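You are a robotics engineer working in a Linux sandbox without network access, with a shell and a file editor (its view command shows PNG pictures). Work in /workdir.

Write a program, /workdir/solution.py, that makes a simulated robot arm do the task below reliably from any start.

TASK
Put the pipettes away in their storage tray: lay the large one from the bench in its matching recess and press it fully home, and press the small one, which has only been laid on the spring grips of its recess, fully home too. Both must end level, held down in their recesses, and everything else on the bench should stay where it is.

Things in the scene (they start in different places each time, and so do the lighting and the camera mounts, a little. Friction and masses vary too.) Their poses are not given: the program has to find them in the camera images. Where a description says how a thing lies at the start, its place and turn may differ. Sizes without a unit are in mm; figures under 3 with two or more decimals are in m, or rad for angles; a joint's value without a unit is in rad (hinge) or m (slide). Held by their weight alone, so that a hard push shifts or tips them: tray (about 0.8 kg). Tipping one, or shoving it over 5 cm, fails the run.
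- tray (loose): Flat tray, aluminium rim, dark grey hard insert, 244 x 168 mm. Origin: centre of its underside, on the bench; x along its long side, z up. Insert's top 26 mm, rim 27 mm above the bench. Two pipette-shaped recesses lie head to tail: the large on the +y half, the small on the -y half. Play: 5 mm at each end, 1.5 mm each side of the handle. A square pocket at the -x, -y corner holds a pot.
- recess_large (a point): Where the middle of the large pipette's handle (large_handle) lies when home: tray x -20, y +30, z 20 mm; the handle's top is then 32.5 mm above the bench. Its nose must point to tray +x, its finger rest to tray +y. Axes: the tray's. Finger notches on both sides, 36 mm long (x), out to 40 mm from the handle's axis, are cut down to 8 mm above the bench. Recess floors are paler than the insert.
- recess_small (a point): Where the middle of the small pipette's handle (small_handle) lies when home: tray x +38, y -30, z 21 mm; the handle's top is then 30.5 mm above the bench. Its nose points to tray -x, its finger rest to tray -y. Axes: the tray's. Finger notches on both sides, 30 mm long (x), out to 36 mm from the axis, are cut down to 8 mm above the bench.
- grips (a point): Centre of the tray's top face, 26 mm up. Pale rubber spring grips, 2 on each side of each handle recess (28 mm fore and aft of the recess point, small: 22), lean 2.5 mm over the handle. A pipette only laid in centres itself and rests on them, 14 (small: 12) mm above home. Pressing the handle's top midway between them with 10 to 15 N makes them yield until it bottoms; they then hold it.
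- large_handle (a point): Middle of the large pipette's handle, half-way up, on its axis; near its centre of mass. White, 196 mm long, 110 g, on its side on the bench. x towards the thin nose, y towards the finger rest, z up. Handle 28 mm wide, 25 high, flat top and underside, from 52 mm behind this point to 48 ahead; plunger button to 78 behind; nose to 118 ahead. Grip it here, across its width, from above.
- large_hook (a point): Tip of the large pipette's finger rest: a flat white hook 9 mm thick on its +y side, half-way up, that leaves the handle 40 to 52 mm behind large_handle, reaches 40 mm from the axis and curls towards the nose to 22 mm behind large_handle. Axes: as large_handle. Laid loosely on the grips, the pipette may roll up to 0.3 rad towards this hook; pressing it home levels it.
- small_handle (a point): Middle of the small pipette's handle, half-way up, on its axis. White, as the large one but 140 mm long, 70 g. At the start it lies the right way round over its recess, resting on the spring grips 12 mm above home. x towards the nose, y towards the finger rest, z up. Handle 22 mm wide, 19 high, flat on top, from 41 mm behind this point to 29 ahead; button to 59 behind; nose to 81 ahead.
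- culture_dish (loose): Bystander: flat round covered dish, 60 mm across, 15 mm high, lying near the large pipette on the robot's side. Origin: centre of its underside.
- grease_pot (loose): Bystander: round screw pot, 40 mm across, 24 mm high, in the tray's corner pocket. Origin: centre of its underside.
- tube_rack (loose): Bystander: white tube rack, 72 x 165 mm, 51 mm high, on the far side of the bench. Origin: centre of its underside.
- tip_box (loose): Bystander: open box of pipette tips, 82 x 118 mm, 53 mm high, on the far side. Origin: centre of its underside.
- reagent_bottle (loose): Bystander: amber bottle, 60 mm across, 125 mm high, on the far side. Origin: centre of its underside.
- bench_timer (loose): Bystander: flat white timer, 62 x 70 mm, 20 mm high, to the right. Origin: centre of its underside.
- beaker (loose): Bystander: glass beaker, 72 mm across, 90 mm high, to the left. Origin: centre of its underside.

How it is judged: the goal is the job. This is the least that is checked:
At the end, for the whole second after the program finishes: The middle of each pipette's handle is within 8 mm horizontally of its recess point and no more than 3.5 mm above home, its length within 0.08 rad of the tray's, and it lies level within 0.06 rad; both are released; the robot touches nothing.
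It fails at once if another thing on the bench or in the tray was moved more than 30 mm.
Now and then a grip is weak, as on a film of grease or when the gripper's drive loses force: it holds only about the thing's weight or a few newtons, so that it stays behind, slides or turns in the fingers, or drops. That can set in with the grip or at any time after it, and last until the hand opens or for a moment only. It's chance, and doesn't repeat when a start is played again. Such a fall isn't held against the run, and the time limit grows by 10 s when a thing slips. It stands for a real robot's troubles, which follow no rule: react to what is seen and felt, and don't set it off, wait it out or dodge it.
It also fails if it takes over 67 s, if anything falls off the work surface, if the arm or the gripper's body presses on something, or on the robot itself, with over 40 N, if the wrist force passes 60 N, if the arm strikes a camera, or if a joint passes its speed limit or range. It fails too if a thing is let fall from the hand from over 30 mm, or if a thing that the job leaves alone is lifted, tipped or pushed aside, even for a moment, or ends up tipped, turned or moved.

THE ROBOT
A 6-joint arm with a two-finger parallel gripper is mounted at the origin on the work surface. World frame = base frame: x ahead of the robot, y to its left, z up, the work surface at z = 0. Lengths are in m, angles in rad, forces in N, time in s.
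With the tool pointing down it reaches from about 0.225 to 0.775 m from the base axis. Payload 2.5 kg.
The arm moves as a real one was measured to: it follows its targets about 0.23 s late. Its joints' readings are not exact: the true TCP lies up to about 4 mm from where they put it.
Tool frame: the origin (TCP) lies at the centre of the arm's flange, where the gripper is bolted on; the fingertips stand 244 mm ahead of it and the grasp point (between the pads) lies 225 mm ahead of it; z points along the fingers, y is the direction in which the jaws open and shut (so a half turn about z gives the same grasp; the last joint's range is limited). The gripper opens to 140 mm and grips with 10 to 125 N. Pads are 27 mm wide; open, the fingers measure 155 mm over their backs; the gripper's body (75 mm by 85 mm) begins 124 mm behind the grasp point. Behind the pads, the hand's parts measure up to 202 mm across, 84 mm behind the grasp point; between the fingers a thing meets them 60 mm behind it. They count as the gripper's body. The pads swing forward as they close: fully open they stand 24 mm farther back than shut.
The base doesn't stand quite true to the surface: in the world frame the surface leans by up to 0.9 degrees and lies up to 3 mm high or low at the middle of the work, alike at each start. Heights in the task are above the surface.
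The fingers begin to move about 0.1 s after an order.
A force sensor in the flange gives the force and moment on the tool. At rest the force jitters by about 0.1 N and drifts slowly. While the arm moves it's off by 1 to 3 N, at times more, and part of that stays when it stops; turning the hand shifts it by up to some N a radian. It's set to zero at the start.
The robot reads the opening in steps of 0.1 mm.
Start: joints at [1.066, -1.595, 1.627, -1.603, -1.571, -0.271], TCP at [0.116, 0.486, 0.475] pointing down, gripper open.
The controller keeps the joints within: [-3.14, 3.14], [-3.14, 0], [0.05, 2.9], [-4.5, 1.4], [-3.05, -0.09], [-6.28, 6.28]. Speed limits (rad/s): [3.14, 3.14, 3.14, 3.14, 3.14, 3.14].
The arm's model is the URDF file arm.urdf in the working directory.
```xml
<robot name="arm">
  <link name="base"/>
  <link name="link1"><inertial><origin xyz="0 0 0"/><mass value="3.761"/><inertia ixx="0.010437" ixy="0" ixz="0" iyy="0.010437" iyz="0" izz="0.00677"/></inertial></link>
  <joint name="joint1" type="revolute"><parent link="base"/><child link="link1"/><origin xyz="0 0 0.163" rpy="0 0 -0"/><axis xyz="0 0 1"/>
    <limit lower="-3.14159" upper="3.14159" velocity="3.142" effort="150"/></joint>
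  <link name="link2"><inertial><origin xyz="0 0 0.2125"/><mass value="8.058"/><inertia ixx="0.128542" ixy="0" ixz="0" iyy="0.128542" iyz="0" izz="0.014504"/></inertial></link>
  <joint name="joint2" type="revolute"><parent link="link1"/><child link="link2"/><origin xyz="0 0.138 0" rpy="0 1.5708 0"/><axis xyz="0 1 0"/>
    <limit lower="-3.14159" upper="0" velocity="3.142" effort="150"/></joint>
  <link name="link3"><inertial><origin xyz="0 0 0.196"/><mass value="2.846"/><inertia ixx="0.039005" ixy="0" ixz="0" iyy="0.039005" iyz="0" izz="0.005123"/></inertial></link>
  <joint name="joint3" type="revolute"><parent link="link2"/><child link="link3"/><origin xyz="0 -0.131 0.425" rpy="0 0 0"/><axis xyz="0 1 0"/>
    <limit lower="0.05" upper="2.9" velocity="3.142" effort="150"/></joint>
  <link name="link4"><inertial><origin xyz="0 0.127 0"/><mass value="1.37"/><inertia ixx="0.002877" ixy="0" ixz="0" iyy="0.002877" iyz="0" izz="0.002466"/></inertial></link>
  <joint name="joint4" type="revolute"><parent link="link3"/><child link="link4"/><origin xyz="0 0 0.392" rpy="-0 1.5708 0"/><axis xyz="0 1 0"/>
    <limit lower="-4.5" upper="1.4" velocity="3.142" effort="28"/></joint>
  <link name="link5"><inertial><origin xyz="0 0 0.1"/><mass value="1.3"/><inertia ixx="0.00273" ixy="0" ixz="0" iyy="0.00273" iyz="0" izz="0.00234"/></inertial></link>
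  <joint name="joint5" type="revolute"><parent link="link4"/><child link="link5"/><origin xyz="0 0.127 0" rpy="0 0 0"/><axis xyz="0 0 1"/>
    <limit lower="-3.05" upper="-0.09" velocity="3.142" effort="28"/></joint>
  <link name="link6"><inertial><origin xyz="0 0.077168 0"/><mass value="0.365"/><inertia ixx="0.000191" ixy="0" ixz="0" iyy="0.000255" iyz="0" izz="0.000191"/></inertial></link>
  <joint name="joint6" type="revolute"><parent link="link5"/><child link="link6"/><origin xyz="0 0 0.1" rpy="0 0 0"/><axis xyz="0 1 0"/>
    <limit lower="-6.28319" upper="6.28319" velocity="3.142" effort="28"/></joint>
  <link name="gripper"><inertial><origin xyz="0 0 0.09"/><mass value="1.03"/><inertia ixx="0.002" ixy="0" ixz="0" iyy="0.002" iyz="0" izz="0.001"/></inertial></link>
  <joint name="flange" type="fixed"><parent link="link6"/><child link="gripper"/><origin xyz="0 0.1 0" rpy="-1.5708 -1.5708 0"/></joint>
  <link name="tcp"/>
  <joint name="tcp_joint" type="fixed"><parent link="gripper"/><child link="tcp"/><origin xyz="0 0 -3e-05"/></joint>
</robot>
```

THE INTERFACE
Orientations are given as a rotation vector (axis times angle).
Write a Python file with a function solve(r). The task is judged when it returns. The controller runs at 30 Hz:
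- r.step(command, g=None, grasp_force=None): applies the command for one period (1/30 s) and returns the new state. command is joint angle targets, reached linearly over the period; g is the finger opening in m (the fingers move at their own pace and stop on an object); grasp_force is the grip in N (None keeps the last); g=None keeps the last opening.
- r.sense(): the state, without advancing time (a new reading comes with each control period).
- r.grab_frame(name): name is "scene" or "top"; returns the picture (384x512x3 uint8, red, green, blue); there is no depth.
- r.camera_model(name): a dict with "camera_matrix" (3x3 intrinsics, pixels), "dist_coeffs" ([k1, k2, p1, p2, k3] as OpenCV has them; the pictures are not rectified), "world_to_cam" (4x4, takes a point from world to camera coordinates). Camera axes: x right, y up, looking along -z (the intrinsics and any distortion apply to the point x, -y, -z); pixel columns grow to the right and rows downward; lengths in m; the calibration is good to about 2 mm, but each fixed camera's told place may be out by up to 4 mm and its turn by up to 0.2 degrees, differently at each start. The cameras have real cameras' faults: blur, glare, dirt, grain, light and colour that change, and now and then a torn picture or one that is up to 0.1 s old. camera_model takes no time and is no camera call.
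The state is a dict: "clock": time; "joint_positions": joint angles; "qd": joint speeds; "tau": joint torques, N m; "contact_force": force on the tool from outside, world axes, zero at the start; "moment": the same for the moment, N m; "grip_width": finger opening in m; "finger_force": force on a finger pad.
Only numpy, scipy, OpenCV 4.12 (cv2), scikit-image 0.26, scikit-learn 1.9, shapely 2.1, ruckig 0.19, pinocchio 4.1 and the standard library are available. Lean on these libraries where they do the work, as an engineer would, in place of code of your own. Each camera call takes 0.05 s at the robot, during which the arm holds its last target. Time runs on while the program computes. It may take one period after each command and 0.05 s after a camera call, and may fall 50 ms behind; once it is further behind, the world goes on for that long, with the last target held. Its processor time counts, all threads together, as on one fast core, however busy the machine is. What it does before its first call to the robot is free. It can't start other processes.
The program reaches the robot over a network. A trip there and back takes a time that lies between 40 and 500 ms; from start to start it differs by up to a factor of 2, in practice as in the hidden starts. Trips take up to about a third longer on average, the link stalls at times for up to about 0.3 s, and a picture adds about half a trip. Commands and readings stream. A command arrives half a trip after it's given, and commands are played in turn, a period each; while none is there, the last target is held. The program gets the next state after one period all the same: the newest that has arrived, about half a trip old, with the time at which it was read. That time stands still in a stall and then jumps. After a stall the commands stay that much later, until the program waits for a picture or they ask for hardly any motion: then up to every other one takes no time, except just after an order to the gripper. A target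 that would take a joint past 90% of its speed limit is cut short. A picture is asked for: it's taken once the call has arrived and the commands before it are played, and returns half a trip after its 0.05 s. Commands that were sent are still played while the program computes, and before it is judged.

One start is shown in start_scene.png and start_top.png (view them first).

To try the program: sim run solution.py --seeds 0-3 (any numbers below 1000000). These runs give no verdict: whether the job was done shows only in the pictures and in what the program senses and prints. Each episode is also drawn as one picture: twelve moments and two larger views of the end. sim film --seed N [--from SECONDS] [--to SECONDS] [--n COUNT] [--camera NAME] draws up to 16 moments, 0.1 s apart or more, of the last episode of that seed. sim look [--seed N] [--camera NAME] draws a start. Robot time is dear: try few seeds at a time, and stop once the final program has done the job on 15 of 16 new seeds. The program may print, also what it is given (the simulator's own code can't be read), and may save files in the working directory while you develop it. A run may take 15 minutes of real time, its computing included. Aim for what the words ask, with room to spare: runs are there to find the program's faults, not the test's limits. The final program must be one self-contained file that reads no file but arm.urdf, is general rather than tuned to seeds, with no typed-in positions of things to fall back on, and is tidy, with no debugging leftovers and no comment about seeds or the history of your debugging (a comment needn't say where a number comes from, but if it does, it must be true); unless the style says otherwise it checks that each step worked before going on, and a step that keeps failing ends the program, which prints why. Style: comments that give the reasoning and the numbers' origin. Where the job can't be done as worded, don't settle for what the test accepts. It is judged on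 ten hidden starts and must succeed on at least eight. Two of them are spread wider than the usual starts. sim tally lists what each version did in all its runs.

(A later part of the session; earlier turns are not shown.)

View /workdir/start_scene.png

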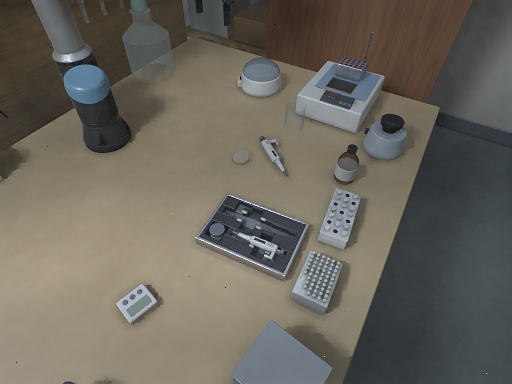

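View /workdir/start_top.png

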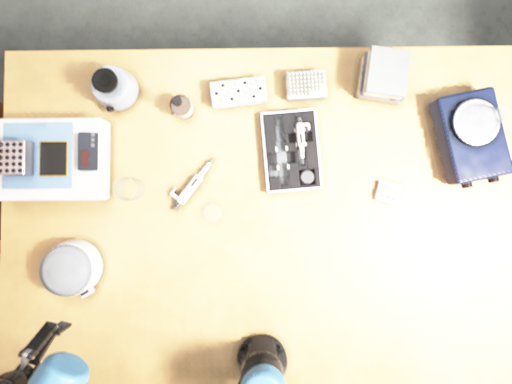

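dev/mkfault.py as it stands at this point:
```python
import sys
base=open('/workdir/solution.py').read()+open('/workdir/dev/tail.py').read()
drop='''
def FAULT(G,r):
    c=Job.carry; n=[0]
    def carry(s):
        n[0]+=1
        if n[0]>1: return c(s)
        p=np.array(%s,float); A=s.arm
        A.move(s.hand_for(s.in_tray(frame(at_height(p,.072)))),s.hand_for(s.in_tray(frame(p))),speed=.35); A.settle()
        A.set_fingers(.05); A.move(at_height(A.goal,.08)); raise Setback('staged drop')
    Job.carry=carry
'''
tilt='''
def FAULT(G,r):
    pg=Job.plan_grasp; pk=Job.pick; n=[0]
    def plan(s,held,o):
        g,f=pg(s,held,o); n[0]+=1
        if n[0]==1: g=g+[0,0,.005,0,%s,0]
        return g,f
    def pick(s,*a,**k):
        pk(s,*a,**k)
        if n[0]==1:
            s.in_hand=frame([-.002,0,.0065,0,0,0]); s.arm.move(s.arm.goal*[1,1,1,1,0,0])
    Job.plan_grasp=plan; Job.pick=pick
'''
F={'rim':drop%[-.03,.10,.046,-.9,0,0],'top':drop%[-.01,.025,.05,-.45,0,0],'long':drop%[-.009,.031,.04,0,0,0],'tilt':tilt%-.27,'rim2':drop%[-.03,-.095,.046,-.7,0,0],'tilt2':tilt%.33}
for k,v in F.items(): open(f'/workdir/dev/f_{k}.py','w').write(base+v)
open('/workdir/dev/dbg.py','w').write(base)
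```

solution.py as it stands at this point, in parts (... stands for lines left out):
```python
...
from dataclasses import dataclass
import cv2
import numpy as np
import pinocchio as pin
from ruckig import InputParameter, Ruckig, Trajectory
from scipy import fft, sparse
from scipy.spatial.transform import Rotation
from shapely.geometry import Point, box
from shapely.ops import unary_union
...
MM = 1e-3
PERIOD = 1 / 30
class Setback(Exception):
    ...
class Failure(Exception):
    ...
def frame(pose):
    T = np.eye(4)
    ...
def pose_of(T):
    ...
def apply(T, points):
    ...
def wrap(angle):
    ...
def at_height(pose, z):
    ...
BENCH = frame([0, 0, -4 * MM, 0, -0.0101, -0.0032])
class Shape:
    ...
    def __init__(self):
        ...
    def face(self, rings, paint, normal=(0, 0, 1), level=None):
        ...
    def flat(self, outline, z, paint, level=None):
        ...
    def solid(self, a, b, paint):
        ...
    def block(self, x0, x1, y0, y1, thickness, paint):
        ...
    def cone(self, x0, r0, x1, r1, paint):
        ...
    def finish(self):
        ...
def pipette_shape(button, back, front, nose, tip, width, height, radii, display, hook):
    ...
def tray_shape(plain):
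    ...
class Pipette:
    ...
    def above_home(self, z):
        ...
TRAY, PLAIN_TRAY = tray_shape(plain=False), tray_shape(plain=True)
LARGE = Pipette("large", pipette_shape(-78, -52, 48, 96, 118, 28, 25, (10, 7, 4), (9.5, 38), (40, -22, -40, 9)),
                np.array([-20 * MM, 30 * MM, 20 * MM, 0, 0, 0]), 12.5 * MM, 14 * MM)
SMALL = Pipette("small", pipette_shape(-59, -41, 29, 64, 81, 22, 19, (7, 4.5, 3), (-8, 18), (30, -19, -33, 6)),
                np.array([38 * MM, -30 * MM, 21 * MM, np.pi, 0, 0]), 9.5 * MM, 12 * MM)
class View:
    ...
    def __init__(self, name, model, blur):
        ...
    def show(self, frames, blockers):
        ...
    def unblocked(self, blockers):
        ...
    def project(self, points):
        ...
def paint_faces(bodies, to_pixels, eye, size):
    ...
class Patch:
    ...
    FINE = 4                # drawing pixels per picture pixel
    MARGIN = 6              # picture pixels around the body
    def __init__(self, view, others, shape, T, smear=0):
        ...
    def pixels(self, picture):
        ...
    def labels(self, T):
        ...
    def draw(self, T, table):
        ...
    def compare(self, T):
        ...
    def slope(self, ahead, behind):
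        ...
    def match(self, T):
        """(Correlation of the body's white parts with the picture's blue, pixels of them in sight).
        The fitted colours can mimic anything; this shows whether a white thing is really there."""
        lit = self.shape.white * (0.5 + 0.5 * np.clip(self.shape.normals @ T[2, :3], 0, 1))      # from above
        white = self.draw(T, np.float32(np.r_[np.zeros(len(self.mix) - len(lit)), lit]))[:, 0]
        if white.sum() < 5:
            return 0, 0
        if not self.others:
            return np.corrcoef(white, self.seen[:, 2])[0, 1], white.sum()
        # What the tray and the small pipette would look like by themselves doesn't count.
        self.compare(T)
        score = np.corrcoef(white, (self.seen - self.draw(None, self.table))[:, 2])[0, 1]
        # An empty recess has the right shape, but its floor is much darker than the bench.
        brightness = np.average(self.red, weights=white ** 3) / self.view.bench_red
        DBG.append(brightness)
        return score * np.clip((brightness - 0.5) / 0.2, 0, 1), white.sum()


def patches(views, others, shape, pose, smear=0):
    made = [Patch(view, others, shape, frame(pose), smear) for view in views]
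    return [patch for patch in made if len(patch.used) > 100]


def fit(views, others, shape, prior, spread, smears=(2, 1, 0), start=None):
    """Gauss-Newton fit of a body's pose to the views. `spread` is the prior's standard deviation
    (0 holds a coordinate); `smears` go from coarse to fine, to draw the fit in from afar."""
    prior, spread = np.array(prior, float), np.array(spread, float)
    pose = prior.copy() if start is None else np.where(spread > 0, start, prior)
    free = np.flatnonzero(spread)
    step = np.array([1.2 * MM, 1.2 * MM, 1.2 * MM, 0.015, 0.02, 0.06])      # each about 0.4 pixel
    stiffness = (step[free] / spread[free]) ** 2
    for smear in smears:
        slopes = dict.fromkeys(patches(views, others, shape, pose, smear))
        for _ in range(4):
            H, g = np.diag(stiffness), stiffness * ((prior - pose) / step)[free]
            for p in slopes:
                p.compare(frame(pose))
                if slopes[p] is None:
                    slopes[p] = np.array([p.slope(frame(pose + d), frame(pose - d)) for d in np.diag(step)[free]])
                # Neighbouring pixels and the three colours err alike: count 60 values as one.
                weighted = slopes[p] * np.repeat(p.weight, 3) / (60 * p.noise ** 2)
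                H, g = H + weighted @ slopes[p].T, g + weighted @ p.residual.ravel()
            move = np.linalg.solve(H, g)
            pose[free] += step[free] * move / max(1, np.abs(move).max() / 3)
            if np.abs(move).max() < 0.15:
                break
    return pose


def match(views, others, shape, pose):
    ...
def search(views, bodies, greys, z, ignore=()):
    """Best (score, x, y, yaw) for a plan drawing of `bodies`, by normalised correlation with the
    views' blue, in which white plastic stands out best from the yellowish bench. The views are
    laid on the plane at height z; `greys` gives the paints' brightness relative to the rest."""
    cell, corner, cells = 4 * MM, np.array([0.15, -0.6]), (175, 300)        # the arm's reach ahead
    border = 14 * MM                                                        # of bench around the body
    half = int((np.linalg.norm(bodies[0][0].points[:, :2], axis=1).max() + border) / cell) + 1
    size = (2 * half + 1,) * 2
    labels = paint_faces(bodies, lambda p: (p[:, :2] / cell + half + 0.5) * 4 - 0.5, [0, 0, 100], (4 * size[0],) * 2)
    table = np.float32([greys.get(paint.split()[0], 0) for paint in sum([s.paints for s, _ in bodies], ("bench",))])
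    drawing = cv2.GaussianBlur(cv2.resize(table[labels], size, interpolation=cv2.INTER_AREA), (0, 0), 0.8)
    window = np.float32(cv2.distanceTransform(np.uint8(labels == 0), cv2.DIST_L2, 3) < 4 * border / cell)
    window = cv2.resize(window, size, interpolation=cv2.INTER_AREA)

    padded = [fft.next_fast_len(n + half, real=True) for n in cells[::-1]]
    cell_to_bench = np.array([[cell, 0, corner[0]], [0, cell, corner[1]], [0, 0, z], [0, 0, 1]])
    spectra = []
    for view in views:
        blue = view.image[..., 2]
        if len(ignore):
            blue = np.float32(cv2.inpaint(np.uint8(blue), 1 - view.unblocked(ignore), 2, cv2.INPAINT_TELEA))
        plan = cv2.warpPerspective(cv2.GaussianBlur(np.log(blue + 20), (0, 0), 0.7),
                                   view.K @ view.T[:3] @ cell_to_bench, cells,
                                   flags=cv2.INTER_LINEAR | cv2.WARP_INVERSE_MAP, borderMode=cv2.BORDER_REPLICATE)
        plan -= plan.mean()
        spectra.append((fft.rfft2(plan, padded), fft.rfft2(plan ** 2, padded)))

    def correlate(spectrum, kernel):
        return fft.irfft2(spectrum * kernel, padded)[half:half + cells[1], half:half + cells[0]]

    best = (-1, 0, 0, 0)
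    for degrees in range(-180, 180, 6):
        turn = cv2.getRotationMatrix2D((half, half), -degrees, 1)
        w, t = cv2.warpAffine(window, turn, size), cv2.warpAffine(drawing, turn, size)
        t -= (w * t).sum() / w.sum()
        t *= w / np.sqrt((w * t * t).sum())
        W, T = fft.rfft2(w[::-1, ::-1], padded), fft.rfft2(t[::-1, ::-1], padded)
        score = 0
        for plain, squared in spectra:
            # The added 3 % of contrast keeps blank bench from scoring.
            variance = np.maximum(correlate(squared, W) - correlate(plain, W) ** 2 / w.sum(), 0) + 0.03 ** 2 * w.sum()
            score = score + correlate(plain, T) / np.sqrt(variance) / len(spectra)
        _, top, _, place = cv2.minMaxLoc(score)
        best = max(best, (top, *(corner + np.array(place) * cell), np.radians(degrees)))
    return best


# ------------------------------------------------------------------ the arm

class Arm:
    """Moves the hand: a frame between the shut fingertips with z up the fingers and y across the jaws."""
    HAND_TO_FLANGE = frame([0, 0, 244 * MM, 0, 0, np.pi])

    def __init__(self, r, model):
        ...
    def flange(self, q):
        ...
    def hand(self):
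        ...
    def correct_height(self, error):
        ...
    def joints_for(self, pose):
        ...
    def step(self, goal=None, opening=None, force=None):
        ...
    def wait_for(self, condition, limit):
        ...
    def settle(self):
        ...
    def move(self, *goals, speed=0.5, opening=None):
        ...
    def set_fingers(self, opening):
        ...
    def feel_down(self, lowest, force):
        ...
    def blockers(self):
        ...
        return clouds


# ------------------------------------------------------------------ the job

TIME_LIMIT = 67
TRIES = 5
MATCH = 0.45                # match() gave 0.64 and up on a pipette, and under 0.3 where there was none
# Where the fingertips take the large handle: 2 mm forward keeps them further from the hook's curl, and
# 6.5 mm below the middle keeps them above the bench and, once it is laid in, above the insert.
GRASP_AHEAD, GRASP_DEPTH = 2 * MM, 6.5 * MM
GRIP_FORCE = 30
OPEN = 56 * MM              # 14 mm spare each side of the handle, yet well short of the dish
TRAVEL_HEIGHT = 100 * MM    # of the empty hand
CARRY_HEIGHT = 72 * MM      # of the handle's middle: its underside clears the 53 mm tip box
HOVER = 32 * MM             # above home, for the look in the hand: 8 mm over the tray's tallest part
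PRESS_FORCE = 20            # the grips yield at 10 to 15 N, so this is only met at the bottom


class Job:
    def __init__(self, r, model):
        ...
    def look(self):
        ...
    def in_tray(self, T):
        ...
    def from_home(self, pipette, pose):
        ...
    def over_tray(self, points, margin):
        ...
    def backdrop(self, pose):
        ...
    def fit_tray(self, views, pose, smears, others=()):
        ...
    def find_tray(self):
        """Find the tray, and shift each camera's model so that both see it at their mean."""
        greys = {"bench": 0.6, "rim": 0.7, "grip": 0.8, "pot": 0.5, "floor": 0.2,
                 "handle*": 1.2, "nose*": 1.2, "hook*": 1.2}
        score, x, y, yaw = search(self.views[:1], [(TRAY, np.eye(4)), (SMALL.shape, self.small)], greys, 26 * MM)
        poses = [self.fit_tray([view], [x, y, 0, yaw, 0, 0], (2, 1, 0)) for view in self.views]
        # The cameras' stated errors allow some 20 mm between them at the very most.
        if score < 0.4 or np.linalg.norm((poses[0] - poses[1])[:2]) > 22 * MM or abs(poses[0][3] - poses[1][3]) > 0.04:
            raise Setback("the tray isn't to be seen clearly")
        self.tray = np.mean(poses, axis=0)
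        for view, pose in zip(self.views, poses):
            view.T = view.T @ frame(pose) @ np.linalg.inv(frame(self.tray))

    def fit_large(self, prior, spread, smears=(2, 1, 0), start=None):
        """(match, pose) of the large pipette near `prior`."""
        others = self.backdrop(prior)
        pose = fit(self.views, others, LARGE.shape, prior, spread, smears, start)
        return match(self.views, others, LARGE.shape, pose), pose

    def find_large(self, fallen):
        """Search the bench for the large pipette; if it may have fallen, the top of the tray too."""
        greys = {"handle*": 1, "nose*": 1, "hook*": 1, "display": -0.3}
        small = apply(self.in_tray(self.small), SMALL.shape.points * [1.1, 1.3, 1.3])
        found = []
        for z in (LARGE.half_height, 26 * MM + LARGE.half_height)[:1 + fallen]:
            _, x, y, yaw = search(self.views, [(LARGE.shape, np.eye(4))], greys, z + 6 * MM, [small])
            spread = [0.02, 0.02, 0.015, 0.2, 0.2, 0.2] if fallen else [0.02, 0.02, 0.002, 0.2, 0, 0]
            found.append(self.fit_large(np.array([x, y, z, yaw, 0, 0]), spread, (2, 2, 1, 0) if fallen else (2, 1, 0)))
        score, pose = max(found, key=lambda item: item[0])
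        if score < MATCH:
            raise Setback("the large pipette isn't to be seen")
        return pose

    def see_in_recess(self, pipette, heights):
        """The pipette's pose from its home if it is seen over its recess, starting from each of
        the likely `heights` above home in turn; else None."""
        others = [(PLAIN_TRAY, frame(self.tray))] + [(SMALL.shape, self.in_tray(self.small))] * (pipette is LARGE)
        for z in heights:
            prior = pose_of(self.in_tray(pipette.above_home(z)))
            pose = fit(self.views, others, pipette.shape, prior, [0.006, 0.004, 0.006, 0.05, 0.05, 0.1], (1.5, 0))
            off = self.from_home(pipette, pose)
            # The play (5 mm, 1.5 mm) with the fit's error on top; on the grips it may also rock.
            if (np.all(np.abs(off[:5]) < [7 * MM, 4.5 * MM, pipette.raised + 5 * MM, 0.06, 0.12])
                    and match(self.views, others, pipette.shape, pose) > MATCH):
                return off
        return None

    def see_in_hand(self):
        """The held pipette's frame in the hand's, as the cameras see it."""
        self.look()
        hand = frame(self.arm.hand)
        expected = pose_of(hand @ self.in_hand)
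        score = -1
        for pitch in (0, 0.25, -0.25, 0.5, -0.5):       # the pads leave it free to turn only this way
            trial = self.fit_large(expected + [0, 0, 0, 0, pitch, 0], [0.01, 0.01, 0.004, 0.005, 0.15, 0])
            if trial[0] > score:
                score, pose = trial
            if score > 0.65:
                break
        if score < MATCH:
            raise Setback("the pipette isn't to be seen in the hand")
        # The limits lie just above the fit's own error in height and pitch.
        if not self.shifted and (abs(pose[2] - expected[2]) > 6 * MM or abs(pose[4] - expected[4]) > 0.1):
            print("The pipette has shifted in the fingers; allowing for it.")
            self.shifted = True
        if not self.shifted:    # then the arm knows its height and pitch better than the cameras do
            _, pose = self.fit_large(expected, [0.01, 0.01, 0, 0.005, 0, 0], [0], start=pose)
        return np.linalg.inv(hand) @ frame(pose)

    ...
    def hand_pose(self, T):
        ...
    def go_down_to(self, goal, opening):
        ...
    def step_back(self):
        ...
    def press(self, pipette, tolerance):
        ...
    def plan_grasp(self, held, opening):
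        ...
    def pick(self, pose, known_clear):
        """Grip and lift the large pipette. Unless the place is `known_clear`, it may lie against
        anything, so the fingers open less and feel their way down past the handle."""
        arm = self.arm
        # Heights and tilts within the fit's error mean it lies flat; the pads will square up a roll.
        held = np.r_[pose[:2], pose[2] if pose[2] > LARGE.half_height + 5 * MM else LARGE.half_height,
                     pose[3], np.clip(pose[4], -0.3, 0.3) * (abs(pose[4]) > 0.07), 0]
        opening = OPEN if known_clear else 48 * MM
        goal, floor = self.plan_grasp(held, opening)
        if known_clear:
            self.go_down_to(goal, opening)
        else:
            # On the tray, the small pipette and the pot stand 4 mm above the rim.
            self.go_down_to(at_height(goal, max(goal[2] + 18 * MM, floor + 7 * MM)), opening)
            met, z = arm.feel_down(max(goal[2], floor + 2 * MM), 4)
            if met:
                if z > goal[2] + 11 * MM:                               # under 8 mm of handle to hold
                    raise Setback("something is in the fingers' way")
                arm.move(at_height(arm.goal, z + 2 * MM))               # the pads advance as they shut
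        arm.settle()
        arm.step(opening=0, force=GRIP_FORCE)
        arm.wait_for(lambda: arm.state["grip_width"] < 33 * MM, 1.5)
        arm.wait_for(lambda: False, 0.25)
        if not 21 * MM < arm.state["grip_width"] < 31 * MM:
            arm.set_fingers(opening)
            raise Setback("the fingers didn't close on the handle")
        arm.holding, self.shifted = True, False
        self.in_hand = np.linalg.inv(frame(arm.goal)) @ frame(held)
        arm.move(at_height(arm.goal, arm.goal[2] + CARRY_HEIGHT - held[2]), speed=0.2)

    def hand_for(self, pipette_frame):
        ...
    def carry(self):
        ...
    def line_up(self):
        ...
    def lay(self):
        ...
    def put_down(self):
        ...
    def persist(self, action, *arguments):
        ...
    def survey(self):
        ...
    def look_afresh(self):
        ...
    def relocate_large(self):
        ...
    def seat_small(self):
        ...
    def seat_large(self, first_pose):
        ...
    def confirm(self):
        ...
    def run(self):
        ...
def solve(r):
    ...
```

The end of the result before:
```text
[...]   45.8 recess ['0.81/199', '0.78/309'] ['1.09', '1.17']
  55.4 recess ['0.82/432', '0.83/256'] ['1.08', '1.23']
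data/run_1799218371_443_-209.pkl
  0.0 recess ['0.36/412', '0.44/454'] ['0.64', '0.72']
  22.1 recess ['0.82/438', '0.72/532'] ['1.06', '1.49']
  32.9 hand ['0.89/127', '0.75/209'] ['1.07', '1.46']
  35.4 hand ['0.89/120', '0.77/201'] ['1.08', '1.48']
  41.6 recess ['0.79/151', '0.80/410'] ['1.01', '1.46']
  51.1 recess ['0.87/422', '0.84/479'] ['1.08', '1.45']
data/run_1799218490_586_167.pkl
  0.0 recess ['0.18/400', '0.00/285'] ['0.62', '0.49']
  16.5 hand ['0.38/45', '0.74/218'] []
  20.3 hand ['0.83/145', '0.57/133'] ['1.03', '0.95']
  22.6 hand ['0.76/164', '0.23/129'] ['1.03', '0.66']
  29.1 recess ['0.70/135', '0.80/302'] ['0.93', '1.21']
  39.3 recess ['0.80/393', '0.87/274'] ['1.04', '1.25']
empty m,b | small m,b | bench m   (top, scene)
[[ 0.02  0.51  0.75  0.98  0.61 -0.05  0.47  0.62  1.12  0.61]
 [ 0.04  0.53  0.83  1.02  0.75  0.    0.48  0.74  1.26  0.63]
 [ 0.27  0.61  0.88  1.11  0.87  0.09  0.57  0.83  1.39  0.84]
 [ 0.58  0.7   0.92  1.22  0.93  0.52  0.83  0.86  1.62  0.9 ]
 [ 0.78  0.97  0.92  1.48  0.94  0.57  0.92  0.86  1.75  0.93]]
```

```bash
cd /workdir; python - <<'E'
s=open('solution.py').read()
def rep(a,b,new):
    global s
    i=s.index(a); j=s.index(b,i); s=s[:i]+new+s[j:]
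def sub(a,b):
    global s
    assert a in s,a; s=s.replace(a,b)
sub("        DBG.append(brightness)\n","")
sub("(brightness - 0.5) / 0.2","(brightness - 0.7) / 0.25")
sub("        # An empty recess has the right shape, but its floor is much darker than the bench.\n","        # An empty recess has the right shape too. In red, though, its floor measured mostly under\n        # 0.8 of the bench's brightness, and a pipette over 0.9.\n")
sub('"""Best (score, x, y, yaw) for a plan drawing of `bodies`, by normalised correlation with the\n    views\' blue, in which white plastic stands out best from the yellowish bench. The views are\n    laid on the plane at height z; `greys` gives the paints\' brightness relative to the rest."""',
 '"""The three best (score, x, y, yaw) for a plan drawing of `bodies`, by normalised correlation\n    with the views\' blue, in which white plastic stands out best from the yellowish bench. The views\n    are laid on the plane at height z; `greys` gives the paints\' brightness relative to the rest."""')
sub("    best = (-1, 0, 0, 0)\n","    scores, yaws = np.full(cells[::-1], -1.0), np.zeros(cells[::-1])\n")
rep("        _, top, _, place = cv2.minMaxLoc(score)","# ------------------------------------------------------------------ the arm",'''        yaws[score > scores] = np.radians(degrees)
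        np.maximum(scores, score, out=scores)
    best = []
    for _ in range(3):
        _, top, _, place = cv2.minMaxLoc(scores)
        best.append((top, *(corner + np.array(place) * cell), yaws[place[::-1]]))
        cv2.circle(scores, place, int(40 * MM / cell), -1, cv2.FILLED)
    return best


''')
sub("greys, 26 * MM)\n","greys, 26 * MM)[0]\n")
rep("        found = []","    def see_in_recess",'''        places = [(rank, np.array([x, y, z, yaw, 0, 0]))
                  for z in (LARGE.half_height, 26 * MM + LARGE.half_height)[:1 + fallen]
                  for rank, x, y, yaw in search(self.views, [(LARGE.shape, np.eye(4))], greys, z + 6 * MM, [small])]
        priors = [prior for _, prior in sorted(places, key=lambda place: -place[0])[:4]]
        if fallen:      # it may lean on something
            return self.best_fit(priors, [0.02, 0.02, 0.015, 0.2, 0.2, 0.2], (2, 2, 1, 0), "anywhere")
        return self.best_fit(priors, [0.02, 0.02, 0.002, 0.2, 0, 0], (2, 1, 0), "on the bench")

''')
sub("    def find_large(self, fallen):",'''    def best_fit(self, priors, spread, smears, where):
        """The large pipette's pose from the first prior that gives a sure match, or else the best."""
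        fits = []
        for prior in priors:
            fits.append(self.fit_large(prior, spread, smears))
            if fits[-1][0] > SURE_MATCH:
                break
        score, pose = max(fits, key=lambda item: item[0])
        if score < MATCH:
            raise Setback(f"the large pipette isn't to be seen {where}")
        return pose

    def find_large(self, fallen):''')
sub("def fit_large(self, prior, spread, smears=(2, 1, 0), start=None)","def fit_large(self, prior, spread, smears, start=None)")
sub("smears=(2, 1, 0), start=None","smears, start=None")
rep("        score = -1\n","        # The limits lie",'''        # The pads leave it free to turn in pitch only.
        priors = [expected + [0, 0, 0, 0, pitch, 0] for pitch in (0, 0.25, -0.25, 0.5, -0.5)]
        pose = self.best_fit(priors, [0.01, 0.01, 0.004, 0.005, 0.15, 0], (2, 1, 0), "in the hand")
''')
rep("MATCH = 0.45","# Where the fingertips",'''MATCH, SURE_MATCH = 0.45, 0.68      # match() is mostly 0.7 to 0.9 on a pipette, under 0.3 where there is none
''')
sub("OPEN = 56 * MM              # 14 mm spare","OPEN = 54 * MM              # 13 mm spare")
sub("        if known_clear:\n            self.go_down_to(goal, opening)","        if known_clear and not floor:\n            self.go_down_to(goal, opening)")
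open('solution.py','w').write(s)
E
python dev/mkfault.py; for p in "rim2 12" "tilt2 13" "rim 14"; do set -- $p; sim run dev/f_$1.py --seeds $2; done; sim run dev/dbg.py --seeds 127
```

```text
seed 12: ran (55.75 s, 2.19 s of it while the program computed)
  peaks (forces smoothed over 0.04 s; joint_speed as a share of its limit): {'wrist_N': 27.67, 'joint_speed': 0.54}
  printed:
      0.0    fit 0.83 [ 3.7 -1.  -1.6 37.2  0.   0. ]
      0.0 tray [ 484.  -234.6 -225.3] large [  521.7   203.     10.9 -1533.6]
     11.4 press small -0.4
     16.2 picked w 25.8 f 30.2
    Setback at 20 s: staged drop.
     22.2  recess large None m 0.13
     22.2    fit 0.68 [  0.3   0.8  -1.5  17.8  82.6 125.2]
     31.0  feel False 0.4 over lowest
     32.6 picked w 26.5 f 19.2
     33.0    fit 0.59 [-0.9  1.3  0.8  0.4 67.1  0. ]
     33.0    fit 0.58 [  -0.9    1.9    1.4    0.  -150.7    0. ]
     33.0    fit 0.53 [ -0.8  -0.4   2.3  -0.1 147.5   0. ]
     33.0    fit 0.28 [ -3.1   6.7  -2.2   1.  -94.9   0. ]
     33.0    fit 0.37 [ -1.7  -2.    3.1   1.  177.    0. ]
     33.0    fit 0.59 [-0.3  0.5  0.   1.6  0.   0. ]
     33.0  in hand [-2.6  0.1  7.   1.6  0.  -0.1] False w 26.5 f 20.0
     36.9    fit 0.88 [ 0.  -1.1 -1.   1.4 39.4  0. ]
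     36.9    fit 0.87 [ 0.5 -1.6  0.   1.3  0.   0. ]
     36.9  in hand [-1.2 -1.5  7.   1.3  0.  -0. ] False w 26.5 f 20.1
     41.4  feel False 0.4 over lowest
     43.0  recess large [-0.5  0.7 12.7  0.9  9.5 84.2] m 0.84
     43.0 laid side 1.5
     51.0 press large 0.1
     53.1  recess large [ -0.1  -0.1  -0.6   4.3 -13.8 -40.8] m 0.86
     53.1  recess small [ -1.7  -0.6   0.9  -4.9 -15.5  25.1] m 0.82
    Both pipettes are home.
seed 12 drawn, picture: /workdir/pics/film_19_12.png
1 run
seed 13: ran (40.88 s, 0.9 s of it while the program computed)
  peaks (forces smoothed over 0.04 s; joint_speed as a share of its limit): {'wrist_N': 23.16, 'joint_speed': 0.48}
  printed:
      0.0    fit 0.85 [ 1.8 -0.4 -1.  26.1  0.   0. ]
      0.0 tray [ 553.1 -213.7 -165.8] large [  531.8   111.6    11.5 -2068.3]
     10.8 press small -0.4
     15.8 picked w 25.6 f 30.3
     17.2    fit 0.67 [  -0.9    2.     2.7    0.3 -163.7    0. ]
     17.2    fit 0.41 [  -1.2    1.1   -1.2   -0.2 -107.2    0. ]
     17.2    fit 0.80 [ -0.   -1.3  -5.3  -0.4 -84.9   0. ]
    The pipette has shifted in the fingers; allowing for it.
     17.2  in hand [  -0.9    0.6    1.2   -0.5 -334.9    0. ] True w 25.6 f 30.3
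     21.8    fit 0.78 [-7.7 -0.6  3.1  1.  69.7  0. ]
     21.8  in hand [  -9.    -1.2    1.7    0.5 -265.2   -0.3] True w 25.6 f 30.3
     26.8  feel True 2.7 over lowest
     28.4  recess large [  1.6   0.6  12.2   7.4 -37.3  35.3] m 0.82
     28.4 laid side 1.2
     36.2 press large 0.0
     38.5  recess large [  0.8   0.1  -1.1   7.7   4.4 -32.5] m 0.85
     38.5  recess small [-2.2 -0.   0.9 -7.8  1.4 32.3] m 0.82
    Both pipettes are home.
seed 13 drawn, picture: /workdir/pics/film_20_13.png
1 run
seed 14: ran (56.53 s, 1.92 s of it while the program computed)
  peaks (forces smoothed over 0.04 s; joint_speed as a share of its limit): {'wrist_N': 23.11, 'joint_speed': 0.49}
  printed:
      0.0    fit 0.81 [ 3.3 -1.4 -0.9 31.2  0.   0. ]
      0.0 tray [620.9 -79.2 255.9] large [  453.3    62.6    11.6 -1644.3]
     10.2 press small -0.4
    Setback at 15 s: the pipette slipped out of the fingers.
     16.7  recess large None m 0.11
     16.7    fit 0.78 [  5.1  -1.3  -1.6  25.1 -19.7  95.9]
     21.7 picked w 25.8 f 29.6
    Setback at 25 s: staged drop.
     27.1  recess large None m 0.13
     27.1    fit 0.82 [  3.2   2.9  -3.2   4.9 -26.3  67. ]
     35.4  feel False 0.4 over lowest
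     36.9 picked w 26.0 f 29.3
     37.4    fit 0.87 [ 0.2  1.5  0.  -0.5 15.2  0. ]
     37.4    fit 0.86 [ 0.5  1.3  0.  -1.5  0.   0. ]
     37.4  in hand [-1.5  1.2  7.  -1.5 -0.   0. ] False w 26.0 f 29.3
     39.9    fit 0.77 [ 0.6  1.2 -0.1  0.3 -1.3  0. ]
     39.9    fit 0.76 [-0.   1.5  0.  -0.2  0.   0. ]
     39.9  in hand [-1.6  1.4  7.  -0.2 -0.   0. ] False w 26.0 f 29.3
     43.5  feel False 0.4 over lowest
     44.9  recess large [ -0.4   1.5  11.7 -12.8  -2.7 -15.7] m 0.83
     44.9 laid side -1.4
     52.0 press large 0.1
     54.2  recess large [ 0.9 -0.3 -1.1 -6.6 -6.  -0.2] m 0.84
     54.2  recess small [ -0.7   1.   -0.9 -22.  -12.4  22.1] m 0.85
    Both pipettes are home.
seed 14 drawn, picture: /workdir/pics/film_21_14.png
1 run
seed 127: ran (37.46 s, 1.03 s of it while the program computed)
  peaks (forces smoothed over 0.04 s; joint_speed as a share of its limit): {'wrist_N': 23.22, 'joint_speed': 0.4}
  printed:
      0.0    fit 0.72 [  6.    1.6   0.2 -46.4   0.    0. ]
      0.0 tray [536.5 146.3 285.1] large [ 472.   -90.4   12.7 -988.9]
     10.4 press small -0.4
     14.8 picked w 26.0 f 29.3
     15.4    fit 0.75 [-3.  -0.7  0.3  0.  -5.   0. ]
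     15.4    fit 0.75 [-3.  -0.8  0.  -0.4  0.   0. ]
     15.4  in hand [-3.  -2.9  6.5 -0.4  0.   0. ] False w 26.0 f 29.3
     19.2    fit 0.79 [-2.6 -0.1  1.4 -1.5 31.1  0. ]
     19.2    fit 0.80 [-2.5 -0.2  0.  -3.   0.   0. ]
     19.2  in hand [-4.5  0.5  6.5 -3.  -0.   0. ] False w 26.0 f 29.3
     23.3  feel False 0.3 over lowest
     24.8  recess large [ -0.9   2.    9.2 -14.6 -21.9 -55.5] m 0.85
     24.8 laid side -0.5
     32.6 press large 0.1
     34.8  recess large [ 0.6  0.1 -2.4  3.9 -5.   9. ] m 0.90
     34.8  recess small [  0.5  -0.3  -0.8  -0.8 -24.7  44.8] m 0.88
    Both pipettes are home.
seed 127 drawn, picture: /workdir/pics/film_22_127.png
1 run
```

```bash
cd /workdir; sed -i "s/'tilt2':tilt%.33/'tilt2':tilt%.33,'tilt3':(tilt%-.52).replace('.005','.008').replace('s.arm.goal*[1,1,1,1,0,0]','s.arm.goal*[1,1,1,1,0,0]+[0,0,.004,0,0,0]')/" dev/mkfault.py; python dev/mkfault.py; sim run dev/f_tilt3.py --seeds 15; sed -n '/^TIME_LIMIT/,$p' solution.py; awk 'length>120' solution.py
```

```text
seed 15: ran (54.48 s, 2.04 s of it while the program computed)
  peaks (forces smoothed over 0.04 s; joint_speed as a share of its limit): {'wrist_N': 21.93, 'joint_speed': 0.43}
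  printed:
      0.0    fit 0.72 [ 5.  -1.8 -0.5 26.5  0.   0. ]
      0.0 tray [ 614.7  256.4 -316.1] large [  607.   -173.8    12.  -1230.1]
     11.5 press small -0.5
     15.9 picked w 25.3 f 30.8
     17.5    fit 0.61 [  0.4   2.7   2.6   4.4 234.4   0. ]
     17.5    fit 0.66 [  0.    0.8   0.5   1.1 234.8   0. ]
     17.5    fit 0.50 [  2.3   2.5   4.1   5.1 233.2   0. ]
     17.5    fit 0.66 [-1.2  2.2 -4.7  0.2  5.5  0. ]
     17.5    fit 0.38 [  2.    3.6  -1.6   4.3 193.1   0. ]
    The pipette has shifted in the fingers; allowing for it.
     17.5  in hand [ -4.5  -0.4   1.8   0.4 505.5   0. ] True w 25.3 f 30.7
    Setback at 17 s: the pipette has turned too far in the fingers.
     22.9  feel True 7.5 over lowest
     23.3 put down
     25.8  recess large None m 0.00
     25.8    fit 0.68 [  5.6  -1.   -2.1  14.4 -23.5 255.3]
     31.4 picked w 25.8 f 29.8
     31.9    fit 0.75 [-2.6  0.6 -1.7  1.1 -4.9  0. ]
     31.9    fit 0.75 [-2.1 -0.5  0.   1.9  0.   0. ]
     31.9  in hand [-2.2 -2.1  6.5  1.9 -0.  -0. ] False w 25.8 f 29.8
     35.9    fit 0.83 [-1.2 -1.2  0.7 -0.9 20.3  0. ]
     35.9    fit 0.83 [-1.3 -1.5  0.  -1.4  0.   0. ]
     35.9  in hand [-2.8 -1.8  6.5 -1.4  0.   0. ] False w 25.8 f 29.8
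     40.1  feel False 0.4 over lowest
     41.6  recess large [-0.2  1.3 12.  -5.5 -9.5 25.9] m 0.82
     41.6 laid side 1.8
     49.5 press large 0.1
     51.9  recess large [  0.2   0.6  -0.1  -0.9   4.2 -10.6] m 0.88
     51.9  recess small [ -0.8  -0.2   1.4 -15.7   8.   -1.2] m 0.82
    Both pipettes are home.
seed 15 drawn, picture: /workdir/pics/film_23_15.png
1 run
TIME_LIMIT = 67
TRIES = 5
MATCH, SURE_MATCH = 0.45, 0.68      # match() is mostly 0.7 to 0.9 on a pipette, under 0.3 where there is none
# Where the fingertips take the large handle: 2 mm forward keeps them further from the hook's curl, and
# 6.5 mm below the middle keeps them above the bench and, once it is laid in, above the insert.
GRASP_AHEAD, GRASP_DEPTH = 2 * MM, 6.5 * MM
GRIP_FORCE = 30
OPEN = 54 * MM              # 13 mm spare each side of the handle, yet well short of the dish
TRAVEL_HEIGHT = 100 * MM    # of the empty hand
CARRY_HEIGHT = 72 * MM      # of the handle's middle: its underside clears the 53 mm tip box
HOVER = 32 * MM             # above home, for the look in the hand: 8 mm over the tray's tallest part
PRESS_FORCE = 20            # the grips yield at 10 to 15 N, so this is only met at the bottom


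class Job:
    def __init__(self, r, model):
        self.r, self.arm = r, Arm(r, model)
        # The blurs (pixels) are those with which the drawings best matched each camera's pictures.
        self.views = [View(name, r.camera_model(name), blur) for name, blur in (("top", 0.9), ("scene", 0.55))]
        self.tray = None
        self.small = SMALL.above_home(SMALL.raised)     # in the tray's frame
        self.in_hand = None                             # the large pipette in the hand's frame
        self.shifted = False                            # whether it has slid or turned there
        self.side_error = 0     # how far along tray y the hand must go beyond a place as it is seen

    # -------- looking

    def look(self):
        self.arm.settle()
        for view in self.views:
            view.show([self.r.grab_frame(view.name) for _ in range(3)], self.arm.blockers())

    def in_tray(self, T):
        return frame(self.tray) @ T

    def from_home(self, pipette, pose):
        """A pose as seen from the pipette's home."""
        return pose_of(np.linalg.inv(self.in_tray(frame(pipette.home))) @ frame(pose))

    def over_tray(self, points, margin):
        local = apply(np.linalg.inv(frame(self.tray)), points)
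        return np.any(np.all(np.abs(local[..., :2]) < np.array([122, 84]) * MM + margin, axis=-1))

    def backdrop(self, pose):
        """The bodies to draw behind the large pipette."""
        if not self.over_tray(apply(frame(pose), LARGE.shape.points), 15 * MM):
            return []
        return [(PLAIN_TRAY, frame(self.tray)), (SMALL.shape, self.in_tray(self.small))]

    def fit_tray(self, views, pose, smears, others=()):
        for smear in smears:
            bodies = [(SMALL.shape, frame(pose) @ self.small), *others]
            pose = fit(views, bodies, TRAY, pose, [0.02, 0.02, 0, 0.2, 0, 0], [smear])
        return pose

    def find_tray(self):
        """Find the tray, and shift each camera's model so that both see it at their mean."""
        greys = {"bench": 0.6, "rim": 0.7, "grip": 0.8, "pot": 0.5, "floor": 0.2,
                 "handle*": 1.2, "nose*": 1.2, "hook*": 1.2}
        score, x, y, yaw = search(self.views[:1], [(TRAY, np.eye(4)), (SMALL.shape, self.small)], greys, 26 * MM)[0]
        poses = [self.fit_tray([view], [x, y, 0, yaw, 0, 0], (2, 1, 0)) for view in self.views]
        # The cameras' stated errors allow some 20 mm between them at the very most.
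        if score < 0.4 or np.linalg.norm((poses[0] - poses[1])[:2]) > 22 * MM or abs(poses[0][3] - poses[1][3]) > 0.04:
            raise Setback("the tray isn't to be seen clearly")
        self.tray = np.mean(poses, axis=0)
        for view, pose in zip(self.views, poses):
            view.T = view.T @ frame(pose) @ np.linalg.inv(frame(self.tray))

    def fit_large(self, prior, spread, smears, start=None):
        """(match, pose) of the large pipette near `prior`."""
        others = self.backdrop(prior)
        pose = fit(self.views, others, LARGE.shape, prior, spread, smears, start)
        return match(self.views, others, LARGE.shape, pose), pose

    def best_fit(self, priors, spread, smears, where):
        """The large pipette's pose from the first prior that gives a sure match, or else the best."""
        fits = []
        for prior in priors:
            fits.append(self.fit_large(prior, spread, smears))
            if fits[-1][0] > SURE_MATCH:
                break
        score, pose = max(fits, key=lambda item: item[0])
        if score < MATCH:
            raise Setback(f"the large pipette isn't to be seen {where}")
        return pose

    def find_large(self, fallen):
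        """Search the bench for the large pipette; if it may have fallen, the top of the tray too."""
        greys = {"handle*": 1, "nose*": 1, "hook*": 1, "display": -0.3}
        small = apply(self.in_tray(self.small), SMALL.shape.points * [1.1, 1.3, 1.3])
        places = [(rank, np.array([x, y, z, yaw, 0, 0]))
                  for z in (LARGE.half_height, 26 * MM + LARGE.half_height)[:1 + fallen]
                  for rank, x, y, yaw in search(self.views, [(LARGE.shape, np.eye(4))], greys, z + 6 * MM, [small])]
        priors = [prior for _, prior in sorted(places, key=lambda place: -place[0])[:4]]
        if fallen:      # it may lean on something
            return self.best_fit(priors, [0.02, 0.02, 0.015, 0.2, 0.2, 0.2], (2, 2, 1, 0), "anywhere")
        return self.best_fit(priors, [0.02, 0.02, 0.002, 0.2, 0, 0], (2, 1, 0), "on the bench")

    def see_in_recess(self, pipette, heights):
        """The pipette's pose from its home if it is seen over its recess, starting from each of
        the likely `heights` above home in turn; else None."""
        others = [(PLAIN_TRAY, frame(self.tray))] + [(SMALL.shape, self.in_tray(self.small))] * (pipette is LARGE)
        for z in heights:
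            prior = pose_of(self.in_tray(pipette.above_home(z)))
            pose = fit(self.views, others, pipette.shape, prior, [0.006, 0.004, 0.006, 0.05, 0.05, 0.1], (1.5, 0))
            off = self.from_home(pipette, pose)
            # The play (5 mm, 1.5 mm) with the fit's error on top; on the grips it may also rock.
            if (np.all(np.abs(off[:5]) < [7 * MM, 4.5 * MM, pipette.raised + 5 * MM, 0.06, 0.12])
                    and match(self.views, others, pipette.shape, pose) > MATCH):
                return off
        return None

    def see_in_hand(self):
        """The held pipette's frame in the hand's, as the cameras see it."""
        self.look()
        hand = frame(self.arm.hand)
        expected = pose_of(hand @ self.in_hand)
        # The pads leave it free to turn in pitch only.
        priors = [expected + [0, 0, 0, 0, pitch, 0] for pitch in (0, 0.25, -0.25, 0.5, -0.5)]
        pose = self.best_fit(priors, [0.01, 0.01, 0.004, 0.005, 0.15, 0], (2, 1, 0), "in the hand")
        # The limits lie just above the fit's own error in height and pitch.
        if not self.shifted and (abs(pose[2] - expected[2]) > 6 * MM or abs(pose[4] - expected[4]) > 0.1):
            print("The pipette has shifted in the fingers; allowing for it.")
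            self.shifted = True
        if not self.shifted:    # then the arm knows its height and pitch better than the cameras do
            _, pose = self.fit_large(expected, [0.01, 0.01, 0, 0.005, 0, 0], [0], start=pose)
        return np.linalg.inv(hand) @ frame(pose)

    # -------- handling

    def hand_pose(self, T):
        """The pose for a hand frame, with the turn that is nearest the tray's."""
        pose = pose_of(T)
        pose[3] = self.tray[3] + wrap(pose[3] - self.tray[3])
        return pose

    def go_down_to(self, goal, opening):
        """Bring the empty hand to `goal` from above."""
        arm = self.arm
        if np.linalg.norm((goal - arm.goal)[:2]) < 15 * MM:
            arm.move(at_height(goal, max(goal[2], arm.goal[2])), goal, speed=0.3, opening=opening)
        else:
            height = np.clip(arm.goal[2], TRAVEL_HEIGHT, 140 * MM)      # from afar, over the 125 mm bottle
            arm.move(at_height(arm.goal, max(arm.goal[2], height)), at_height(goal, height), goal, opening=opening)

    def step_back(self):
        """Take the hand towards the base, where it hides nothing from either camera."""
        arm = self.arm
        bearing = np.arctan2(arm.goal[1], arm.goal[0])
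        arm.move(at_height(arm.goal, max(arm.goal[2], TRAVEL_HEIGHT)),
                 np.array([0.27 * np.cos(bearing), 0.27 * np.sin(bearing), 0.15, arm.goal[3], 0, 0]))

    def press(self, pipette, tolerance):
        """Press the handle's middle with the shut fingertips; return how far above home it stopped."""
        top = pipette.home[2] + pipette.half_height
        start = top + pipette.raised + tolerance + 2 * MM       # rolled, its edge stands 2 mm higher
        self.go_down_to(self.hand_pose(self.in_tray(frame(
            [pipette.home[0], pipette.home[1] + self.side_error, start, 0, 0, 0]))), 0)
        met, z = self.arm.feel_down(top - 8 * MM, PRESS_FORCE)
        self.arm.move(at_height(self.arm.goal, start), speed=0.3)
        if not met or abs(z - top) > tolerance:
            raise Setback(f"the {pipette.name} pipette didn't bottom: stopped {(z - top) / MM:.1f} mm above home")
        return z - top

    def plan_grasp(self, held, opening):
        """(Hand pose, height of what is under the fingers) for the pipette at pose `held`. Where the
        tray keeps the fingers from getting well down the handle, places nearer the nose are tried."""
        options = []
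        for ahead in GRASP_AHEAD + np.array([0, 9, 18, 27]) * MM:
            T = frame(held) @ frame([ahead, 0, -GRASP_DEPTH, 0, 0, 0])
            backs = [(x, y, 0) for x in (-14 * MM, 14 * MM) for y in (-opening / 2 - 8 * MM, opening / 2 + 8 * MM)]
            floor = 27 * MM * self.over_tray(apply(T, backs), 4 * MM)
            options.append((max(floor - T[2, 3] - 3 * MM, 0), ahead, self.hand_pose(T), floor))
        return min(options, key=lambda option: option[:2])[2:]

    def pick(self, pose, known_clear):
        """Grip and lift the large pipette. Unless the place is `known_clear`, it may lie against
        anything, so the fingers open less and feel their way down past the handle."""
        arm = self.arm
        # Heights and tilts within the fit's error mean it lies flat; the pads will square up a roll.
        held = np.r_[pose[:2], pose[2] if pose[2] > LARGE.half_height + 5 * MM else LARGE.half_height,
                     pose[3], np.clip(pose[4], -0.3, 0.3) * (abs(pose[4]) > 0.07), 0]
        opening = OPEN if known_clear else 48 * MM
        goal, floor = self.plan_grasp(held, opening)
        if known_clear and not floor:
            self.go_down_to(goal, opening)
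        else:
            # On the tray, the small pipette and the pot stand 4 mm above the rim.
            self.go_down_to(at_height(goal, max(goal[2] + 18 * MM, floor + 7 * MM)), opening)
            met, z = arm.feel_down(max(goal[2], floor + 2 * MM), 4)
            if met:
                if z > goal[2] + 11 * MM:                               # under 8 mm of handle to hold
                    raise Setback("something is in the fingers' way")
                arm.move(at_height(arm.goal, z + 2 * MM))               # the pads advance as they shut
        arm.settle()
        arm.step(opening=0, force=GRIP_FORCE)
        arm.wait_for(lambda: arm.state["grip_width"] < 33 * MM, 1.5)
        arm.wait_for(lambda: False, 0.25)
        if not 21 * MM < arm.state["grip_width"] < 31 * MM:
            arm.set_fingers(opening)
            raise Setback("the fingers didn't close on the handle")
        arm.holding, self.shifted = True, False
        self.in_hand = np.linalg.inv(frame(arm.goal)) @ frame(held)
        arm.move(at_height(arm.goal, arm.goal[2] + CARRY_HEIGHT - held[2]), speed=0.2)

    def hand_for(self, pipette_frame):
        """The hand pose that puts the held pipette at a frame."""
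        goal = self.hand_pose(pipette_frame @ np.linalg.inv(self.in_hand))
        if abs(goal[4]) > 0.4:      # beyond this the tilted pads would dig into the tray
            raise Setback("the pipette has turned too far in the fingers")
        return goal

    def carry(self):
        """Check the pipette after the lift, and take it over its recess."""
        seen = self.see_in_hand()
        if self.shifted:        # otherwise the fine measure waits for the tray, where the cameras are matched
            self.in_hand = seen
        self.arm.move(self.hand_for(self.in_tray(LARGE.above_home(CARRY_HEIGHT - LARGE.home[2]))),
                      self.hand_for(self.in_tray(LARGE.above_home(HOVER))), speed=0.35)

    def line_up(self):
        """Measure the hovering pipette against the tray. A big correction gets another look."""
        arm = self.arm
        for _ in range(3):
            self.in_hand = self.see_in_hand()
            hover = self.hand_for(self.in_tray(LARGE.above_home(HOVER)))
            if np.linalg.norm((hover - arm.goal)[:3]) < 12 * MM and abs(hover[4] - arm.goal[4]) < 0.08:
                return hover
            arm.move(hover, speed=0.2)
        raise Setback("the pipette keeps moving in the fingers")

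    def lay(self):
        """Lower the pipette on to its grips and let go."""
        arm = self.arm
        for last_try in (False, True):
            hover = self.line_up()
            resting = self.hand_for(self.in_tray(LARGE.above_home(LARGE.raised)))
            doubt = 3 * MM * self.shifted       # its height in the hand is then only known by sight
            # On the insert's top instead of the grips it would stop 4.5 mm higher.
            arm.move(at_height(hover, (hover[2] + resting[2]) / 2 + 4 * MM),
                     at_height(resting, resting[2] + 7 * MM + doubt), speed=0.2)
            _, z = arm.feel_down(resting[2] - 0.5 * MM - doubt, 5)
            if z < resting[2] + 3 * MM + doubt or last_try:
                break
            self.shifted = True                 # it may have slid down the pads
            arm.move(hover, speed=0.2)
        self.side_error = self.from_home(LARGE, resting)[1]
        arm.set_fingers(44 * MM)
        arm.move(at_height(arm.goal, 75 * MM), speed=0.3)
        arm.set_fingers(0)
        self.look()
        if self.see_in_recess(LARGE, [LARGE.raised]) is None:
            raise Setback("the pipette doesn't lie on its grips")

    def put_down(self):
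        """Set a badly held pipette on whatever is below it, so that it can be taken afresh."""
        arm = self.arm
        arm.holding = False
        floor = 26 * MM * self.over_tray(arm.goal[:3], 10 * MM)
        # An end that hangs down just swings up again; only the handle's contact is hard.
        arm.move(np.r_[arm.goal[:2], min(arm.goal[2], floor + 22 * MM), arm.goal[3], 0, 0], speed=0.08)
        arm.feel_down(floor + 8 * MM, 8)
        arm.set_fingers(46 * MM)

    # -------- the whole

    def persist(self, action, *arguments):
        for tries_left in (2, 1, 0):
            try:
                return action(*arguments)
            except Setback as setback:
                if not tries_left:
                    raise Failure(setback) from None
                print(f"Setback: {setback}.")

    def survey(self):
        self.look()
        self.find_tray()
        return self.find_large(fallen=False)

    def look_afresh(self):
        self.look()
        self.tray = self.fit_tray(self.views, self.tray, [1])       # it may have been nudged

    def relocate_large(self):
        """(The large pipette's pose, its height above home if it is over its recess or else None)."""
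        self.look_afresh()
        off = self.see_in_recess(LARGE, [LARGE.raised, 0])
        if off is None:
            return self.find_large(fallen=True), None
        return pose_of(self.in_tray(frame(LARGE.home)) @ frame(off)), off[2]

    def seat_small(self):
        # Until now the arm's height is only known to the task's 4 mm.
        self.arm.correct_height(self.persist(self.press, SMALL, 5 * MM))
        self.small = SMALL.above_home(0)

    def seat_large(self, first_pose):
        pose, height, jammed = first_pose, None, False
        for tries_left in reversed(range(TRIES)):
            try:
                # One that has fallen into its recess only needs the press, unless that has just failed.
                if height is None or (jammed and height > 5 * MM):
                    jammed = False
                    self.pick(pose, known_clear=np.all(np.abs(pose - first_pose)[:4] < [0.01, 0.01, 0.006, 0.15]))
                    self.carry()
                    self.lay()
                jammed = True
                self.press(LARGE, 2 * MM)
                return
            except Setback as setback:
                print(f"Setback at {self.arm.state['clock']:.0f} s: {setback}.")
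                if self.arm.holding:
                    self.put_down()
                self.step_back()
                if not tries_left:
                    raise Failure(f"the large pipette isn't home after {TRIES} tries") from None
            pose, height = self.persist(self.relocate_large)

    def confirm(self):
        """Touch has had the finer say on height; sight shows that neither has sprung back up."""
        if self.arm.state["clock"] > TIME_LIMIT - 6:
            self.arm.settle()
            return "Both pipettes were felt to bottom; there is no time for a last look."
        self.step_back()
        self.look_afresh()
        for pipette in (LARGE, SMALL):
            off = self.see_in_recess(pipette, [0, pipette.raised])
            if off is None:
                raise Setback(f"the {pipette.name} pipette isn't to be seen in its recess")
            if off[2] > 5 * MM:
                self.press(pipette, 2 * MM)
                raise Setback(f"the {pipette.name} pipette had come up again")
        return "Both pipettes are home."

    def run(self):
        large = self.persist(self.survey)
        self.seat_small()
        self.seat_large(large)
        return self.persist(self.confirm)


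def solve(r):
    job = Job(r, pin.buildModelFromUrdf("arm.urdf"))
    try:
        print(job.run())
    except (Failure, Setback) as reason:
        print(f"Stopped: {reason}.")
```

```bash
cd /workdir; python - <<'E'
s=open('solution.py').read()
def sub(a,b):
    global s
    assert a in s,a; s=s.replace(a,b)
sub('''smears, others=()):
        for smear in smears:
            bodies = [(SMALL.shape, frame(pose) @ self.small), *others]
            pose = fit(views, bodies, TRAY, pose, [0.02, 0.02, 0, 0.2, 0, 0], [smear])''','''smears):
        for smear in smears:
            small = SMALL.shape, frame(pose) @ self.small
            pose = fit(views, [small], TRAY, pose, [0.02, 0.02, 0, 0.2, 0, 0], [smear])''')
sub("        arm.wait_for(lambda: False, 0.25)\n","        for _ in range(8):      # a quarter second for the grip to build up\n            arm.step()\n")
sub('''mm above home")
        return z - top''','''mm above home")
        print(f"The {pipette.name} pipette bottomed {(z - top) / MM:+.1f} mm from the expected height.")
        return z - top''')
sub("GRIP_FORCE = 30\n","GRIP_FORCE = 30             # N: ample for 110 g, even when it is held off its centre of mass\n")
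sub("PRESS_FORCE = 20            # the grips","PRESS_FORCE = 20            # N: the grips")
sub("    def in_tray(self, T):\n",'    def in_tray(self, T):\n        """The bench frame of something whose frame is given relative to the tray."""\n')
sub("        if self.arm.state[\"clock\"] > TIME_LIMIT - 6:\n","        if self.arm.state[\"clock\"] > TIME_LIMIT - 6:       # stepping back and looking takes about 5 s\n")
open('solution.py','w').write(s)
E
sim run solution.py --seeds 2000-2003; sim run solution.py --seeds 2004-2007
```

```text
seed 2000: ran (36.83 s, 1.01 s of it while the program computed)
  peaks (forces smoothed over 0.04 s; joint_speed as a share of its limit): {'wrist_N': 24.32, 'joint_speed': 0.54}
  printed:
    The small pipette bottomed -0.4 mm from the expected height.
    The large pipette bottomed +0.1 mm from the expected height.
    Both pipettes are home.
seed 2001: ran (41.12 s, 1.2 s of it while the program computed)
  peaks (forces smoothed over 0.04 s; joint_speed as a share of its limit): {'wrist_N': 25.06, 'joint_speed': 0.53}
  printed:
    The small pipette bottomed -0.4 mm from the expected height.
    The large pipette bottomed +0.0 mm from the expected height.
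    Both pipettes are home.
seed 2002: ran (39.97 s, 0.96 s of it while the program computed)
  peaks (forces smoothed over 0.04 s; joint_speed as a share of its limit): {'wrist_N': 23.19, 'joint_speed': 0.5}
  printed:
    The small pipette bottomed -0.4 mm from the expected height.
    The large pipette bottomed +0.1 mm from the expected height.
    Both pipettes are home.
seed 2003: ran (40.41 s, 1.38 s of it while the program computed)
  peaks (forces smoothed over 0.04 s; joint_speed as a share of its limit): {'wrist_N': 24.59, 'joint_speed': 0.55}
  printed:
    The small pipette bottomed -0.4 mm from the expected height.
    The large pipette bottomed +0.1 mm from the expected height.
    Both pipettes are home.
seed 2000 drawn, picture: /workdir/pics/film_27_2000.png
seed 2001 drawn, picture: /workdir/pics/film_27_2001.png
seed 2002 drawn, picture: /workdir/pics/film_27_2002.png
seed 2003 drawn, picture: /workdir/pics/film_27_2003.png
4 run
seed 2004: ran (37.85 s, 1.23 s of it while the program computed)
  peaks (forces smoothed over 0.04 s; joint_speed as a share of its limit): {'wrist_N': 22.68, 'joint_speed': 0.47}
  printed:
    The small pipette bottomed -0.4 mm from the expected height.
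    The large pipette bottomed +0.1 mm from the expected height.
    Both pipettes are home.
seed 2005: ran (36.73 s, 0.94 s of it while the program computed)
  peaks (forces smoothed over 0.04 s; joint_speed as a share of its limit): {'wrist_N': 24.16, 'joint_speed': 0.4}
  printed:
    The small pipette bottomed -0.5 mm from the expected height.
    The large pipette bottomed +0.1 mm from the expected height.
    Both pipettes are home.
seed 2006: ran (39.08 s, 0.99 s of it while the program computed)
  peaks (forces smoothed over 0.04 s; joint_speed as a share of its limit): {'wrist_N': 25.53, 'joint_speed': 0.4}
  printed:
    The small pipette bottomed -0.5 mm from the expected height.
    The large pipette bottomed +0.1 mm from the expected height.
    Both pipettes are home.
seed 2007: ran (39.73 s, 1.23 s of it while the program computed)
  peaks (forces smoothed over 0.04 s; joint_speed as a share of its limit): {'wrist_N': 28.91, 'joint_speed': 0.57}
  printed:
    The small pipette bottomed -0.4 mm from the expected height.
    The large pipette bottomed +0.1 mm from the expected height.
    Both pipettes are home.
seed 2004 drawn, picture: /workdir/pics/film_31_2004.png
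seed 2005 drawn, picture: /workdir/pics/film_31_2005.png
seed 2006 drawn, picture: /workdir/pics/film_31_2006.png
seed 2007 drawn, picture: /workdir/pics/film_31_2007.png
4 run
```

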